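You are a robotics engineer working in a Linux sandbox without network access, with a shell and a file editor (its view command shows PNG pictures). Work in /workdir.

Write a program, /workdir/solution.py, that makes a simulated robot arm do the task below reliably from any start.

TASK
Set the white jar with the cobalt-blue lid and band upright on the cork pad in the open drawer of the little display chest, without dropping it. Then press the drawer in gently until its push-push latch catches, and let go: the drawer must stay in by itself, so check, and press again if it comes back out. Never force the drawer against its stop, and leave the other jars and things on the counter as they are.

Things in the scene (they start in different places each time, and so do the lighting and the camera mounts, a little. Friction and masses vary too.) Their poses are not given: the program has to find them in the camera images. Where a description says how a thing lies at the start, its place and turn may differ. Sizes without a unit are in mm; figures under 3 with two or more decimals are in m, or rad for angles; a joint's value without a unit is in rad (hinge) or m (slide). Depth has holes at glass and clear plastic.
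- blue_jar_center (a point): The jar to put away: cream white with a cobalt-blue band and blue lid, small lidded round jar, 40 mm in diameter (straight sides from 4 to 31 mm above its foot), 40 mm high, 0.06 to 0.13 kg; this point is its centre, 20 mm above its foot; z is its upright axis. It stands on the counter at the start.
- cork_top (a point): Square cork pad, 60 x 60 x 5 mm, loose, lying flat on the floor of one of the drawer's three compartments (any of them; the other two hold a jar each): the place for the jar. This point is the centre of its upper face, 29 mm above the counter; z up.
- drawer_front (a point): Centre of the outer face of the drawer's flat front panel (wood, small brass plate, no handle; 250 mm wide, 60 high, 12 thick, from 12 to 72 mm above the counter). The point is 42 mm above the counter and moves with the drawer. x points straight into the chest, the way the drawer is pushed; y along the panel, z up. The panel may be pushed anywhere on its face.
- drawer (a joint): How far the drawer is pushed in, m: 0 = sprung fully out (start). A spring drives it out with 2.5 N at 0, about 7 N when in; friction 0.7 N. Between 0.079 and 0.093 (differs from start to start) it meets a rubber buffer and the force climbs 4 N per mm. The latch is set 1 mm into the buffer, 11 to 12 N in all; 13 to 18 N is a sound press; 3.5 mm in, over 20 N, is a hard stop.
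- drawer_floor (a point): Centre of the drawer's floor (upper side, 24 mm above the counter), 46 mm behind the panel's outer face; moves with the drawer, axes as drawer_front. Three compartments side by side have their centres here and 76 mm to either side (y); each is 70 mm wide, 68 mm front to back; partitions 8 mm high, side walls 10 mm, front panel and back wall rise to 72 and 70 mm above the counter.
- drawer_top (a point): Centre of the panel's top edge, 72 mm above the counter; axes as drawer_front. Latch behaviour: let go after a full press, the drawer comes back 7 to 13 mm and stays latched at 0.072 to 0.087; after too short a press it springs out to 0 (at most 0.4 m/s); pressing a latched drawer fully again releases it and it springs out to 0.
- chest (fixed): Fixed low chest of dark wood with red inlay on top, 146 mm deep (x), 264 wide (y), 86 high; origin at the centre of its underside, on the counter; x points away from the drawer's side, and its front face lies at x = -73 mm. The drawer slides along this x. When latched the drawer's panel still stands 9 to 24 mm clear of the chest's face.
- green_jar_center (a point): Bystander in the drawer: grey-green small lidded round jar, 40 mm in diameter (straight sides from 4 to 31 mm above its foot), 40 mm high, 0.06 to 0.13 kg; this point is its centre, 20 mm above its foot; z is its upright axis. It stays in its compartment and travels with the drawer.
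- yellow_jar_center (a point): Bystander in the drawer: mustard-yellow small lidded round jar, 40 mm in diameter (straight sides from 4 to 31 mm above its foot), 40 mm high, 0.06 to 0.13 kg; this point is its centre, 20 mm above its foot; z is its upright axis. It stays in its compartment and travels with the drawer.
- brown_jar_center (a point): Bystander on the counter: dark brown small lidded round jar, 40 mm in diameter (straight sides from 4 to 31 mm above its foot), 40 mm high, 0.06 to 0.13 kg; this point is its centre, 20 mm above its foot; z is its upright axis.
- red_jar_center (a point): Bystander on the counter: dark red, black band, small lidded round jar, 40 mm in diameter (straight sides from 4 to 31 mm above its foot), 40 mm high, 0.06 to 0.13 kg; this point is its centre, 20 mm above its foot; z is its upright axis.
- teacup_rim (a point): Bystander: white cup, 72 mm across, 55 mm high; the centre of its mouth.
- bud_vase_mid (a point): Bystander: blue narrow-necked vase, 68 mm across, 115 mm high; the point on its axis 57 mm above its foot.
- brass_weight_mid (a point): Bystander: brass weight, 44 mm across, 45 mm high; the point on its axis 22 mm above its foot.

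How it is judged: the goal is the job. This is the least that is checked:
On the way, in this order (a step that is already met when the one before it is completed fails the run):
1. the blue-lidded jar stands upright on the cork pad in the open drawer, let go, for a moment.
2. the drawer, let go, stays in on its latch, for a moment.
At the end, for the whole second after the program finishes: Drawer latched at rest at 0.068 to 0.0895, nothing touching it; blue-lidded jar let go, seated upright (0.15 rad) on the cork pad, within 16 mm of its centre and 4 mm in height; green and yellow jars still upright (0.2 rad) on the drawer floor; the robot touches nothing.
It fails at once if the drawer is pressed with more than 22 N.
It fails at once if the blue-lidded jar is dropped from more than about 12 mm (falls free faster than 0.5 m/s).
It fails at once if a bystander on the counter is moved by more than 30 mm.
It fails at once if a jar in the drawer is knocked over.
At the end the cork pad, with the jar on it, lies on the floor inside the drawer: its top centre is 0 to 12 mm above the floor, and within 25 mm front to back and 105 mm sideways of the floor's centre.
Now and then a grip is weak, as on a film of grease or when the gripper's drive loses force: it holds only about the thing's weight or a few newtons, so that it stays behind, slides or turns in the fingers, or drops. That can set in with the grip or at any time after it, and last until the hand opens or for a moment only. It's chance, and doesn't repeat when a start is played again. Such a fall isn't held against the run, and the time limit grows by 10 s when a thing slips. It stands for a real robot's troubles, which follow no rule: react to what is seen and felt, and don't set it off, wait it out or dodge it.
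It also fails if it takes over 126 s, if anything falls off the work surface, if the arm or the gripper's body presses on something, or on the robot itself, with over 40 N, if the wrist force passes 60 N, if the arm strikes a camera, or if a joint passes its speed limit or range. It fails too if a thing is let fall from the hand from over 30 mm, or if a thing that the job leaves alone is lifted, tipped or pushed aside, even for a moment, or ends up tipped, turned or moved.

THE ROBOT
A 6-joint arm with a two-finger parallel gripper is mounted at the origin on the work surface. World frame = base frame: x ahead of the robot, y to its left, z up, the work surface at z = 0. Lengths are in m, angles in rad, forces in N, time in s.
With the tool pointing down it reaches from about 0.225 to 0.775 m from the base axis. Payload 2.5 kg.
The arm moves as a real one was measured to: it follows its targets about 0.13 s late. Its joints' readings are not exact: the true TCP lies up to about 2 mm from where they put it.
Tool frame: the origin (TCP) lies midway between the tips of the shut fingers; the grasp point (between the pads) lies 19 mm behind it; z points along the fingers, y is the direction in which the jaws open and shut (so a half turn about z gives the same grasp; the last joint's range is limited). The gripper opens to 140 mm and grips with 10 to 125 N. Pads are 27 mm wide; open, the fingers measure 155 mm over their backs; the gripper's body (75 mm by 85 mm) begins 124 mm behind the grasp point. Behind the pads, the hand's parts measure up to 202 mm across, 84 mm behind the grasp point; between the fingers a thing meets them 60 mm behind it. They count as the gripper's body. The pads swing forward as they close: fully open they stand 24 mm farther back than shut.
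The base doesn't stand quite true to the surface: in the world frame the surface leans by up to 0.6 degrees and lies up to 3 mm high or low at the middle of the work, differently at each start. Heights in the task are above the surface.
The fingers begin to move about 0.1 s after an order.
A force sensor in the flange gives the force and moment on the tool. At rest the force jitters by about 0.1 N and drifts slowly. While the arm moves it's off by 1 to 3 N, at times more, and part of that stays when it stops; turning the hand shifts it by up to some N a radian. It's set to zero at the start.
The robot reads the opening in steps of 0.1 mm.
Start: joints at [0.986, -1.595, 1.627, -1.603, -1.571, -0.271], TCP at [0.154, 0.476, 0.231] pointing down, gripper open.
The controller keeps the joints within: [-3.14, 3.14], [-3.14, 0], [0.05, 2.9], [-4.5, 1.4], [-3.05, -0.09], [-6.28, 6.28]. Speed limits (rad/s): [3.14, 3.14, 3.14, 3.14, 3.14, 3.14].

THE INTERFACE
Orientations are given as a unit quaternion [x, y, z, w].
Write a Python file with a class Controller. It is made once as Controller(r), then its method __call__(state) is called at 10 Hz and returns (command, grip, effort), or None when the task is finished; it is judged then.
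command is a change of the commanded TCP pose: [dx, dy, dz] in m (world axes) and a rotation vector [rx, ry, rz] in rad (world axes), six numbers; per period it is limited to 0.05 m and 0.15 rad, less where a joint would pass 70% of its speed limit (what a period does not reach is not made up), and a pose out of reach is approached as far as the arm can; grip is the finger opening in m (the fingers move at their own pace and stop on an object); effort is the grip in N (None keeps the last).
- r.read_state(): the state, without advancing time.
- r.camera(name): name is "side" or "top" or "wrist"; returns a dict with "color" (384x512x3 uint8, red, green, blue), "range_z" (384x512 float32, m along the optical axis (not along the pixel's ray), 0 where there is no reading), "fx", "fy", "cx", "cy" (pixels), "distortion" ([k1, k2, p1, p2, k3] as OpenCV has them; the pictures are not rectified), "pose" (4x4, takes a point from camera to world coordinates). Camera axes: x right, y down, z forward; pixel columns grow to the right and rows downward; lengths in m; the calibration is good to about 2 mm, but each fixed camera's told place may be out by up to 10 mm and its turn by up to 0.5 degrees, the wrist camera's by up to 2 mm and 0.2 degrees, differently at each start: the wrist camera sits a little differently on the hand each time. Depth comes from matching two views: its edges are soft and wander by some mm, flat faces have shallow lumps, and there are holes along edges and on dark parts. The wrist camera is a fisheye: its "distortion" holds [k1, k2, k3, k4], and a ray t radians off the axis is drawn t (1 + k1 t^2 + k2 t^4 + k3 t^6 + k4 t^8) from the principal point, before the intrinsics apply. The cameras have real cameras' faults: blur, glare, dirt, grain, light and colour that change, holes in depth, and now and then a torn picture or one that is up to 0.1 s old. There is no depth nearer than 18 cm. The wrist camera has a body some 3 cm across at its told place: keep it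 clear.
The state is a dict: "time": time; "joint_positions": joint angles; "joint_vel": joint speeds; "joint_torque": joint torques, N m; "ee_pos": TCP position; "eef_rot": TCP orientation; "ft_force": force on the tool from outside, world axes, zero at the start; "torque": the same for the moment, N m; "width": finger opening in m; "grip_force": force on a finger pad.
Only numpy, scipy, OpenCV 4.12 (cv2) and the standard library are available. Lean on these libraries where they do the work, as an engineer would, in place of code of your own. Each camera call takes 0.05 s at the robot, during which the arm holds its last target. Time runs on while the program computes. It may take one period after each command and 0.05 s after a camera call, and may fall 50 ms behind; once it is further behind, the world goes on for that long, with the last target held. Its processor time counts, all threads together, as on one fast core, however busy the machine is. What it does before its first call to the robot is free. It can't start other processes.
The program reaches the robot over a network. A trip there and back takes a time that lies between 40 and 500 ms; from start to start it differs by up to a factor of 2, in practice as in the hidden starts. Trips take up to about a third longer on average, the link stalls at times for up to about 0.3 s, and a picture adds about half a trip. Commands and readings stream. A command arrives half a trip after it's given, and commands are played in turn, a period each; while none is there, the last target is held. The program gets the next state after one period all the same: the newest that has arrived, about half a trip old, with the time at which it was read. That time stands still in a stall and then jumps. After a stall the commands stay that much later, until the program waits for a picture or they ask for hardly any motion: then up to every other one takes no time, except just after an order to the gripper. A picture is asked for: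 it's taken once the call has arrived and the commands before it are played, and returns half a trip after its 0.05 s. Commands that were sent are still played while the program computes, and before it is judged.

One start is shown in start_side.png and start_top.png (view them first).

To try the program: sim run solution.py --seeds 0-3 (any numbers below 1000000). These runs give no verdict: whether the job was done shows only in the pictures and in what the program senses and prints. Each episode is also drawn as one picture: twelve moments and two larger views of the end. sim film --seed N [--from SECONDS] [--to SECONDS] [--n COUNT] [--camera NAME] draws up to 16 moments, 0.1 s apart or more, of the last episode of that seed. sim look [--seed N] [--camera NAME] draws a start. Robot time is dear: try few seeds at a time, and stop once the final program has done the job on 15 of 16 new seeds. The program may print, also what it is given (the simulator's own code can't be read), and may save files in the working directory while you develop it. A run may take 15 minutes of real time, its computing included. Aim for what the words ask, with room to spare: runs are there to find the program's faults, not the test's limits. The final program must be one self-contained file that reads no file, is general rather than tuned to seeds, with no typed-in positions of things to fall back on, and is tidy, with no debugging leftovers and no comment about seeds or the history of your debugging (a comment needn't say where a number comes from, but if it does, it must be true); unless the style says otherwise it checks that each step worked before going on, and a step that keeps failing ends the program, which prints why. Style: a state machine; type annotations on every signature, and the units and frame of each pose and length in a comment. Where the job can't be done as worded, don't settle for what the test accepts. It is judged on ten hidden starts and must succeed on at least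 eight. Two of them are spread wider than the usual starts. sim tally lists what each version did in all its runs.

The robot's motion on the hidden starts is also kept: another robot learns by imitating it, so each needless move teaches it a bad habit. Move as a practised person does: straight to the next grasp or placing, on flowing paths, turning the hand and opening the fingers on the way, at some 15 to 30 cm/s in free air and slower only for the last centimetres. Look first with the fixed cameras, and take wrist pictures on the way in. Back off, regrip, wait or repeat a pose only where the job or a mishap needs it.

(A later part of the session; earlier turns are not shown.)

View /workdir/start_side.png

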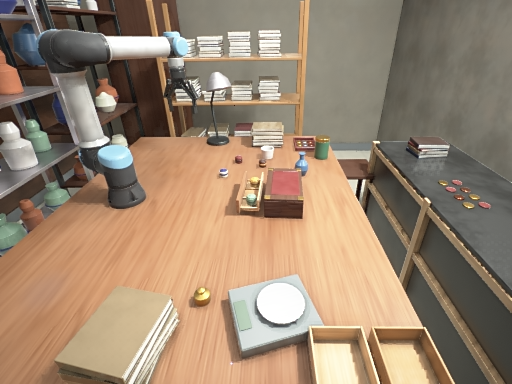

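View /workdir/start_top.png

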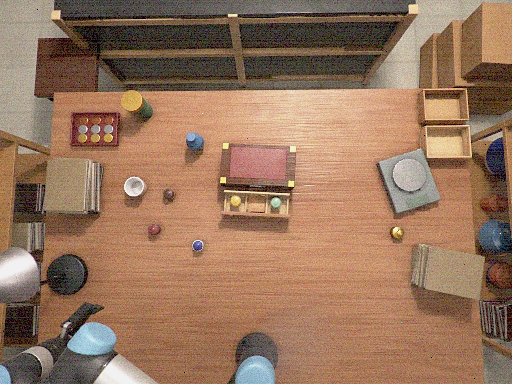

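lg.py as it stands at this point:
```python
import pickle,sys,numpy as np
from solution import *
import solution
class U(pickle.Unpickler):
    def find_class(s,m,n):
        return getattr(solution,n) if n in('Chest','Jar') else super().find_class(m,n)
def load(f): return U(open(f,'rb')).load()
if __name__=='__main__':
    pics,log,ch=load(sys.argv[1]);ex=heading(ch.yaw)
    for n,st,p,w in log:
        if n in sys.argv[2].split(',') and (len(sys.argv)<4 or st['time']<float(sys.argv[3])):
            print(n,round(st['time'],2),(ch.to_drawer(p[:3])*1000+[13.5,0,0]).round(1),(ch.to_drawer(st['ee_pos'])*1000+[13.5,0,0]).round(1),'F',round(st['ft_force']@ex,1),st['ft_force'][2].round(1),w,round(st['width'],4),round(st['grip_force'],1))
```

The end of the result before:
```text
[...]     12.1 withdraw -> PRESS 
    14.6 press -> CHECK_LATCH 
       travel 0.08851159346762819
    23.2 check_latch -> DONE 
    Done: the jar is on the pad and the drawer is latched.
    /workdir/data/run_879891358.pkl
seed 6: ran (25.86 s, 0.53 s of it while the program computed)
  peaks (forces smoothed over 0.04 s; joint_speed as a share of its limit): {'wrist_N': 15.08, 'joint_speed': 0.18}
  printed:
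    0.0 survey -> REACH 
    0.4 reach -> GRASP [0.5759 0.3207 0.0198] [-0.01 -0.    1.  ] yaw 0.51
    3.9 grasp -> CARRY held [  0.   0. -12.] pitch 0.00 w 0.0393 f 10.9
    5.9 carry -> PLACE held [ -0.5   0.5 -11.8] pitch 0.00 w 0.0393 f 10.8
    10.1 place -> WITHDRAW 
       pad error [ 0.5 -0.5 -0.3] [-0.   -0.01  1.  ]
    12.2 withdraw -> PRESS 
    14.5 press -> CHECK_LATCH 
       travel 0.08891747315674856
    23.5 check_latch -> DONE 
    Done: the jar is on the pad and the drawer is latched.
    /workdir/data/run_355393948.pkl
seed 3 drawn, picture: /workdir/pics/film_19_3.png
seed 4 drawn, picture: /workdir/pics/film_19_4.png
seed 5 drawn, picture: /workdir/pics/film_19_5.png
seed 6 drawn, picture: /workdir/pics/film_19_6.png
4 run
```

```bash
cd /workdir; python3 lg.py data/run_567257329.pkl place,withdraw,press,check_latch | cut -c1-100;  python3 lg.py data/run_355393948.pkl press,check_latch | tail -32
```

View /workdir/pics/film_19_4.png

```text
place 8.62 [ 58.4   3.  118.9] [ 70.8  42.5 119.5] F 0.6 -1.0 0.02 0.0395 11.0
place 9.74 [ 58.7   2.1 115.1] [ 58.3   3.2 119.5] F 0.8 -0.7 0.02 0.0395 11.0
place 9.82 [ 59.3   0.4 105.3] [ 58.3   3.2 119.5] F 1.0 -0.4 0.02 0.0395 11.0
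place 9.96 [59.6 -0.4 88.6] [ 58.3   3.2 119.5] F 0.9 -0.7 0.02 0.0395 11.0
place 10.07 [59.7 -0.5 69.5] [ 58.3   3.2 119.5] F 0.7 -0.9 0.02 0.0395 11.0
place 10.17 [59.7 -0.5 54.9] [ 58.3   3.2 119.5] F 1.0 -0.8 0.02 0.0395 11.0
place 10.28 [59.7 -0.5 46.5] [ 58.3   3.2 119.4] F 0.5 -0.6 0.02 0.0395 11.0
place 10.37 [59.7 -0.5 42.4] [ 58.4   3.1 119. ] F 0.8 -0.5 0.02 0.0395 11.0
place 10.46 [59.7 -0.5 40.3] [ 58.6   2.5 116.7] F 0.4 0.2 0.02 0.0395 11.0
place 10.57 [59.7 -0.5 39.4] [ 59.3   0.9 108.3] F 0.8 0.2 0.02 0.0395 11.0
place 10.66 [59.7 -0.5 39.2] [59.7 -0.  97.1] F 0.5 -0.1 0.02 0.0395 11.0
place 10.78 [59.7 -0.5 39.2] [59.8 -0.5 77.1] F 0.7 -2.1 0.02 0.0395 11.0
place 10.88 [59.7 -0.5 39.2] [59.5 -0.4 61.9] F 0.3 -2.4 0.02 0.0395 11.0
place 10.97 [59.7 -0.5 39.2] [59.6 -0.4 52.7] F 1.7 -0.7 0.02 0.0395 11.0
place 11.06 [59.7 -0.5 39.2] [59.5 -0.4 46.9] F 0.9 -0.7 0.02 0.0395 11.0
place 11.12 [59.7 -0.5 39.2] [59.5 -0.4 43.8] F 0.4 -0.6 0.02 0.0395 11.0
place 11.28 [59.7 -0.5 39.2] [59.5 -0.4 40.2] F 0.4 -0.2 0.02 0.0395 11.0
place 11.36 [59.7 -0.5 39.2] [59.6 -0.5 39.6] F -0.9 4.5 0.053 0.0395 11.3
place 11.46 [59.7 -0.5 39.2] [59.7 -0.5 39.5] F -1.0 6.1 0.053 0.0395 11.4
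place 11.57 [59.7 -0.5 39.2] [59.8 -0.6 39.5] F -1.4 6.1 0.053 0.0395 11.4
withdraw 11.64 [59.7 -0.5 40. ] [59.8 -0.6 39.5] F -1.1 6.2 0.053 0.0395 11.4
withdraw 11.77 [59.7 -0.5 44.2] [59.8 -0.6 39.5] F -1.3 6.4 0.053 0.0395 11.4
withdraw 11.87 [59.7 -0.5 54.7] [59.8 -0.6 39.5] F -0.9 6.4 0.053 0.0395 11.4
withdraw 11.97 [59.7 -0.5 71. ] [59.8 -0.6 39.5] F -1.3 6.3 0.053 0.0395 11.4
withdraw 12.05 [57.6 -0.5 88.3] [59.8 -0.6 39.5] F 0.6 0.8 0.053 0.0417 0.0
withdraw 12.16 [46.5 -0.5 99.2] [59.7 -0.5 39.3] F 0.9 0.4 0.0 0.053 0.0
withdraw 12.27 [ 28.   -0.5 101.1] [59.7 -0.5 39.3] F 0.9 0.2 0.0 0.053 0.0
withdraw 12.37 [  7.6  -0.6 101.1] [59.6 -0.5 39.5] F 1.1 0.6 0.0 0.053 0.0
withdraw 12.47 [-8.6 -0.6 96. ] [59.6 -0.4 41.6] F 0.9 -0.5 0.0 0.053 0.0
withdraw 12.57 [-15.6  -0.6  82.2] [59.5 -0.4 47.9] F 0.8 -1.1 0.0 0.053 0.0
withdraw 12.66 [-16.   -0.6  66.8] [59.6 -0.4 57.5] F 1.2 -0.6 0.0 0.053 0.0
withdraw 12.78 [-16.   -0.6  56.2] [58.9 -0.6 75.7] F 1.6 0.1 0.0 0.053 0.0
withdraw 12.88 [-16.   -0.6  51.9] [53.3 -0.8 90.1] F 2.6 1.1 0.0 0.0451 0.0
withdraw 12.95 [-16.   -0.6  51.1] [44.2 -0.9 96.9] F 1.4 0.9 0.0 0.0265 0.0
withdraw 13.05 [-16.   -0.6  51.1] [ 26.9  -0.9 100.4] F 1.0 1.5 0.0 0.0019 0.0
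withdraw 13.15 [-16.   -0.6  51.1] [ 8.4 -0.9 99.9] F 0.8 -0.2 0.0 0.0 0.0
withdraw 13.25 [-16.   -0.6  51.1] [-5.9 -1.  93.7] F 0.5 0.9 0.0 0.0 0.0
press 13.37 [-15.6  -0.6  51.1] [-13.8  -0.9  78.9] F -0.1 0.2 0.0 0.0 0.0
press 14.43 [-13.9  -0.6  51.1] [-16.   -0.6  51.1] F 1.0 0.3 0.0 0.0 0.0
press 14.54 [-11.   -0.6  51.1] [-16.   -0.6  51.1] F 0.9 0.1 0.0 0.0 0.0
press 14.63 [-7.2 -0.5 51.1] [-16.   -0.6  51.1] F 1.1 0.5 0.0 0.0 0.0
press 14.74 [-3.2 -0.5 51. ] [-16.   -0.6  51.1] F 0.8 0.2 0.0 0.0 0.0
press 14.82 [ 1.  -0.5 51. ] [-16.   -0.6  51.1] F 1.1 -0.0 0.0 0.0 0.0
press 14.93 [ 6.4 -0.4 51. ] [-16.   -0.6  51.1] F 1.2 0.1 0.0 0.0 0.0
press 15.02 [14.2 -0.4 51. ] [-15.8  -0.6  51.1] F 0.7 0.1 0.0 0.0 0.0
press 15.12 [23.1 -0.3 50.9] [-14.8  -0.6  51.1] F 0.7 0.1 0.0 0.0 0.0
press 15.24 [32.1 -0.3 50.9] [-12.   -0.6  51. ] F 0.6 -0.3 0.0 0.0 0.0
press 15.32 [41.1 -0.2 50.9] [-9.2 -0.6 51.1] F 0.8 -0.4 0.0 0.0 0.0
press 15.44 [50.1 -0.2 50.9] [-4.9 -0.5 51.1] F 0.5 0.7 0.0 0.0 0.0
press 15.53 [59.  -0.1 50.8] [-1.3 -0.5 51. ] F 0.3 -0.4 0.0 0.0 0.0
press 15.64 [67.  -0.  50.8] [ 3.6 -0.5 51. ] F -3.8 4.0 0.0 0.0 2.2
press 15.72 [71.6 -0.  50.8] [ 9.  -0.5 51. ] F -4.4 3.5 0.0 0.0 2.4
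press 15.83 [72.9 -0.  50.8] [17.7 -0.5 51. ] F -5.6 3.1 0.0 0.0 2.6
press 15.91 [73.  -0.  50.8] [24.2 -0.5 50.9] F -5.0 2.8 0.0 0.0 2.8
press 16.03 [73.4 -0.  50.8] [35.3 -0.5 50.9] F -6.2 3.3 0.0 0.0 3.1
press 16.14 [73.8 -0.  50.8] [45.  -0.5 50.9] F -6.5 3.2 0.0 0.0 3.3
press 16.24 [74.3 -0.  50.8] [53.9 -0.5 50.8] F -7.2 3.7 0.0 0.0 3.5
press 16.34 [74.7 -0.  50.8] [62.1 -0.5 50.8] F -6.6 3.2 0.0 0.0 3.7
press 16.44 [75.1 -0.  50.8] [68.1 -0.5 50.8] F -6.0 4.0 0.0 0.0 3.5
press 16.54 [75.5 -0.1 50.9] [71.1 -0.5 50.8] F -5.7 4.3 0.0 0.0 3.4
press 16.64 [75.9 -0.1 50.9] [72.1 -0.5 50.8] F -5.7 4.2 0.0 0.0 3.4
press 16.73 [76.4 -0.1 50.9] [72.5 -0.5 50.8] F -6.0 3.7 0.0 0.0 3.4
press 16.84 [76.8 -0.1 50.9] [73.  -0.5 50.8] F -6.4 3.7 0.0 0.0 3.4
press 16.94 [77.2 -0.1 50.9] [73.3 -0.5 50.8] F -6.4 3.8 0.0 0.0 3.4
press 17.04 [77.6 -0.1 50.9] [73.7 -0.5 50.8] F -6.5 3.7 0.0 0.0 3.5
press 17.14 [78.  -0.1 51. ] [74.1 -0.5 50.8] F -6.6 3.5 0.0 0.0 3.5
press 17.23 [78.5 -0.1 51. ] [74.5 -0.5 50.8] F -6.6 3.1 0.0 0.0 3.5
press 17.3 [78.9 -0.1 51. ] [74.8 -0.5 50.8] F -6.5 3.1 0.0 0.0 3.5
press 17.4 [79.3 -0.2 51. ] [75.2 -0.5 50.8] F -6.3 3.3 0.0 0.0 3.5
press 17.54 [79.7 -0.2 51. ] [75.7 -0.5 50.8] F -6.4 2.9 0.0 0.0 3.5
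press 17.62 [80.1 -0.2 51. ] [76.1 -0.5 50.8] F -6.3 2.5 0.0 0.0 3.5
press 17.68 [80.6 -0.2 51. ] [76.3 -0.5 50.8] F -5.9 2.7 0.0 0.0 3.5
press 17.84 [81.  -0.2 51. ] [77.  -0.5 50.8] F -6.5 2.5 0.0 0.0 3.5
press 17.93 [81.4 -0.2 51.1] [77.3 -0.5 50.8] F -6.3 2.6 0.0 0.0 3.5
press 18.02 [81.8 -0.2 51.1] [77.7 -0.5 50.8] F -6.1 2.1 0.0 0.0 3.6
press 18.14 [82.2 -0.2 51.1] [78.2 -0.5 50.8] F -6.5 2.2 0.0 0.0 3.6
press 18.23 [82.7 -0.3 51.1] [78.5 -0.5 50.8] F -6.2 2.0 0.0 0.0 3.6
press 18.29 [83.1 -0.3 51.1] [78.8 -0.5 50.8] F -6.6 1.5 0.0 0.0 3.6
press 18.44 [83.5 -0.3 51.1] [79.4 -0.5 50.8] F -6.3 1.8 0.0 0.0 3.6
press 18.52 [83.9 -0.3 51.1] [79.7 -0.5 50.8] F -6.7 1.6 0.0 0.0 3.6
press 18.63 [84.3 -0.3 51.1] [80.2 -0.5 50.8] F -6.6 1.7 0.0 0.0 3.6
press 18.73 [84.7 -0.3 51.1] [80.6 -0.5 50.8] F -6.8 1.3 0.0 0.0 3.6
press 18.82 [85.1 -0.3 51.1] [81.  -0.5 50.8] F -6.9 1.5 0.0 0.0 3.6
press 18.93 [85.5 -0.3 51.1] [81.5 -0.5 50.8] F -6.9 1.6 0.0 0.0 3.6
press 19.03 [86.  -0.3 51.1] [81.9 -0.5 50.8] F -6.9 1.9 0.0 0.0 3.7
press 19.12 [86.4 -0.4 51.1] [82.2 -0.6 50.8] F -6.9 1.2 0.0 0.0 3.7
press 19.22 [86.7 -0.4 51.1] [82.6 -0.6 50.8] F -7.0 1.3 0.0 0.0 3.7
press 19.33 [87.2 -0.4 51.1] [83.1 -0.6 50.8] F -6.8 1.3 0.0 0.0 3.7
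press 19.43 [87.5 -0.4 51.1] [83.5 -0.6 50.8] F -7.1 1.2 0.0 0.0 3.7
press 19.52 [88.  -0.4 51.1] [83.9 -0.6 50.8] F -7.0 1.2 0.0 0.0 3.7
press 19.62 [88.4 -0.4 51.1] [84.3 -0.6 50.8] F -6.5 1.5 0.0 0.0 3.7
press 19.71 [88.8 -0.4 51.1] [84.6 -0.6 50.8] F -6.8 1.3 0.0 0.0 3.7
press 19.84 [89.2 -0.4 51.2] [85.1 -0.6 50.8] F -7.3 1.5 0.0 0.0 3.9
press 19.93 [89.5 -0.4 51.2] [85.5 -0.6 50.8] F -7.4 1.7 0.0 0.0 3.9
press 20.04 [89.9 -0.4 51.2] [85.9 -0.6 50.8] F -7.0 1.1 0.0 0.0 3.9
press 20.1 [90.2 -0.4 51.2] [86.1 -0.6 50.8] F -7.3 1.0 0.0 0.0 3.9
press 20.24 [90.6 -0.4 51.2] [86.7 -0.6 50.8] F -7.6 1.0 0.0 0.0 4.0
press 20.33 [91.  -0.4 51.2] [87.1 -0.6 50.8] F -7.4 1.6 0.0 0.0 4.0
press 20.4 [91.3 -0.5 51.2] [87.3 -0.6 50.8] F -7.3 1.5 0.0 0.0 4.1
press 20.53 [91.4 -0.5 51.2] [87.8 -0.6 50.8] F -8.5 2.3 0.0 0.0 4.6
press 20.63 [91.4 -0.5 51.2] [88.1 -0.6 50.8] F -9.6 3.1 0.0 0.0 5.0
press 20.71 [91.4 -0.5 51.2] [88.3 -0.6 50.8] F -10.2 3.7 0.0 0.0 5.3
press 20.82 [91.5 -0.5 51.2] [88.6 -0.6 50.8] F -10.9 4.2 0.0 0.0 5.8
press 20.94 [91.5 -0.5 51.3] [89.  -0.6 50.8] F -12.4 4.7 0.0 0.0 6.4
press 21.04 [90.8 -0.5 51.3] [89.3 -0.6 50.8] F -13.7 5.7 0.0 0.0 6.9
press 21.12 [87.3 -0.5 51.3] [89.5 -0.6 50.8] F -14.3 6.2 0.0 0.0 7.2
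press 21.18 [81.  -0.5 51.3] [89.7 -0.6 50.8] F -14.7 6.7 0.0 0.0 7.5
press 21.34 [74.1 -0.5 51.3] [89.8 -0.6 50.8] F -15.1 6.5 0.0 0.0 7.6
press 21.44 [67.3 -0.5 51.4] [89.8 -0.6 50.8] F -15.3 6.5 0.0 0.0 7.6
press 21.52 [62.1 -0.5 51.4] [89.8 -0.6 50.9] F -15.2 6.2 0.0 0.0 7.7
press 21.62 [59.8 -0.5 51.4] [89.8 -0.6 50.8] F -15.1 6.1 0.0 0.0 7.6
press 21.73 [59.5 -0.5 51.4] [89.7 -0.7 50.9] F -12.8 3.8 0.0 0.0 6.6
check_latch 21.84 [59.5 -0.5 51.4] [88.1 -0.6 50.8] F -7.3 -0.2 0.0 0.0 3.9
check_latch 21.94 [59.5 -0.5 51.4] [84.3 -0.6 50.8] F -3.7 -2.5 0.0 0.0 2.2
check_latch 22.04 [59.5 -0.5 51.4] [78.8 -0.5 51.1] F 2.1 0.2 0.0 0.0 0.0
press 20.63 [91.5 -0.3 53.4] [87.6 -0.5 53.2] F -6.9 2.1 0.0 0.0 3.8
press 20.73 [91.9 -0.3 53.4] [88.  -0.5 53.2] F -6.6 1.9 0.0 0.0 3.8
press 20.83 [92.3 -0.3 53.4] [88.4 -0.5 53.2] F -6.6 1.8 0.0 0.0 3.8
press 20.93 [92.7 -0.3 53.4] [88.8 -0.5 53.2] F -6.7 1.5 0.0 0.0 3.8
press 21.03 [93.2 -0.3 53.4] [89.2 -0.5 53.2] F -7.1 0.8 0.0 0.0 3.8
press 21.1 [93.6 -0.3 53.4] [89.5 -0.5 53.2] F -6.6 1.4 0.0 0.0 3.8
press 21.23 [94.  -0.3 53.4] [90.  -0.5 53.2] F -6.7 1.2 0.0 0.0 3.8
press 21.32 [94.4 -0.3 53.4] [90.4 -0.5 53.2] F -6.5 1.1 0.0 0.0 3.8
press 21.43 [94.8 -0.3 53.4] [90.8 -0.5 53.2] F -6.9 1.1 0.0 0.0 3.9
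press 21.5 [95.1 -0.3 53.5] [91.1 -0.5 53.2] F -7.2 1.4 0.0 0.0 3.9
press 21.63 [95.5 -0.3 53.5] [91.6 -0.5 53.2] F -7.0 1.2 0.0 0.0 4.1
press 21.73 [95.9 -0.3 53.5] [92.1 -0.5 53.2] F -7.1 1.8 0.0 0.0 4.1
press 21.83 [96.3 -0.3 53.5] [92.5 -0.5 53.2] F -6.7 1.4 0.0 0.0 4.1
press 21.93 [96.8 -0.3 53.5] [92.9 -0.5 53.2] F -7.1 1.8 0.0 0.0 4.1
press 22.03 [97.2 -0.4 53.5] [93.3 -0.5 53.2] F -7.1 1.2 0.0 0.0 4.1
press 22.12 [97.5 -0.4 53.5] [93.8 -0.5 53.2] F -7.9 1.4 0.0 0.0 4.2
press 22.23 [97.5 -0.4 53.5] [94.3 -0.5 53.2] F -9.2 2.6 0.0 0.0 4.8
press 22.3 [97.7 -0.4 53.5] [94.5 -0.5 53.2] F -9.5 2.8 0.0 0.0 5.1
press 22.42 [97.7 -0.3 53.5] [94.9 -0.5 53.2] F -10.8 3.1 0.0 0.0 5.7
press 22.52 [97.7 -0.3 53.5] [95.2 -0.5 53.2] F -11.7 3.7 0.0 0.0 6.2
press 22.6 [97.7 -0.3 53.5] [95.4 -0.6 53.2] F -12.8 4.0 0.0 0.0 6.5
press 22.73 [97.  -0.3 53.5] [95.7 -0.5 53.2] F -13.4 4.1 0.0 0.0 7.0
press 22.82 [93.5 -0.3 53.6] [95.8 -0.6 53.2] F -13.6 4.3 0.0 0.0 7.1
press 22.93 [87.2 -0.3 53.6] [95.9 -0.6 53.2] F -13.8 4.1 0.0 0.0 7.2
press 23.03 [80.3 -0.3 53.6] [95.9 -0.6 53.2] F -14.0 4.2 0.0 0.0 7.2
press 23.12 [73.5 -0.3 53.7] [95.9 -0.6 53.2] F -13.5 3.6 0.0 0.0 7.2
press 23.22 [68.3 -0.3 53.7] [95.8 -0.6 53.2] F -12.6 3.2 0.0 0.0 6.6
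press 23.33 [66.  -0.3 53.7] [95.  -0.6 53.3] F -8.6 0.7 0.0 0.0 4.8
press 23.41 [65.7 -0.3 53.7] [93.1 -0.5 53.2] F -4.2 -2.1 0.0 0.0 2.8
check_latch 23.52 [65.7 -0.3 53.7] [87.7 -0.5 53.2] F -3.5 -2.3 0.0 0.0 2.3
check_latch 23.63 [65.7 -0.3 53.7] [80.7 -0.4 53.6] F 1.8 0.6 0.0 0.0 0.0
check_latch 23.73 [65.7 -0.3 53.7] [74.8 -0.4 53.7] F 0.5 0.0 0.0 0.0 0.0
```

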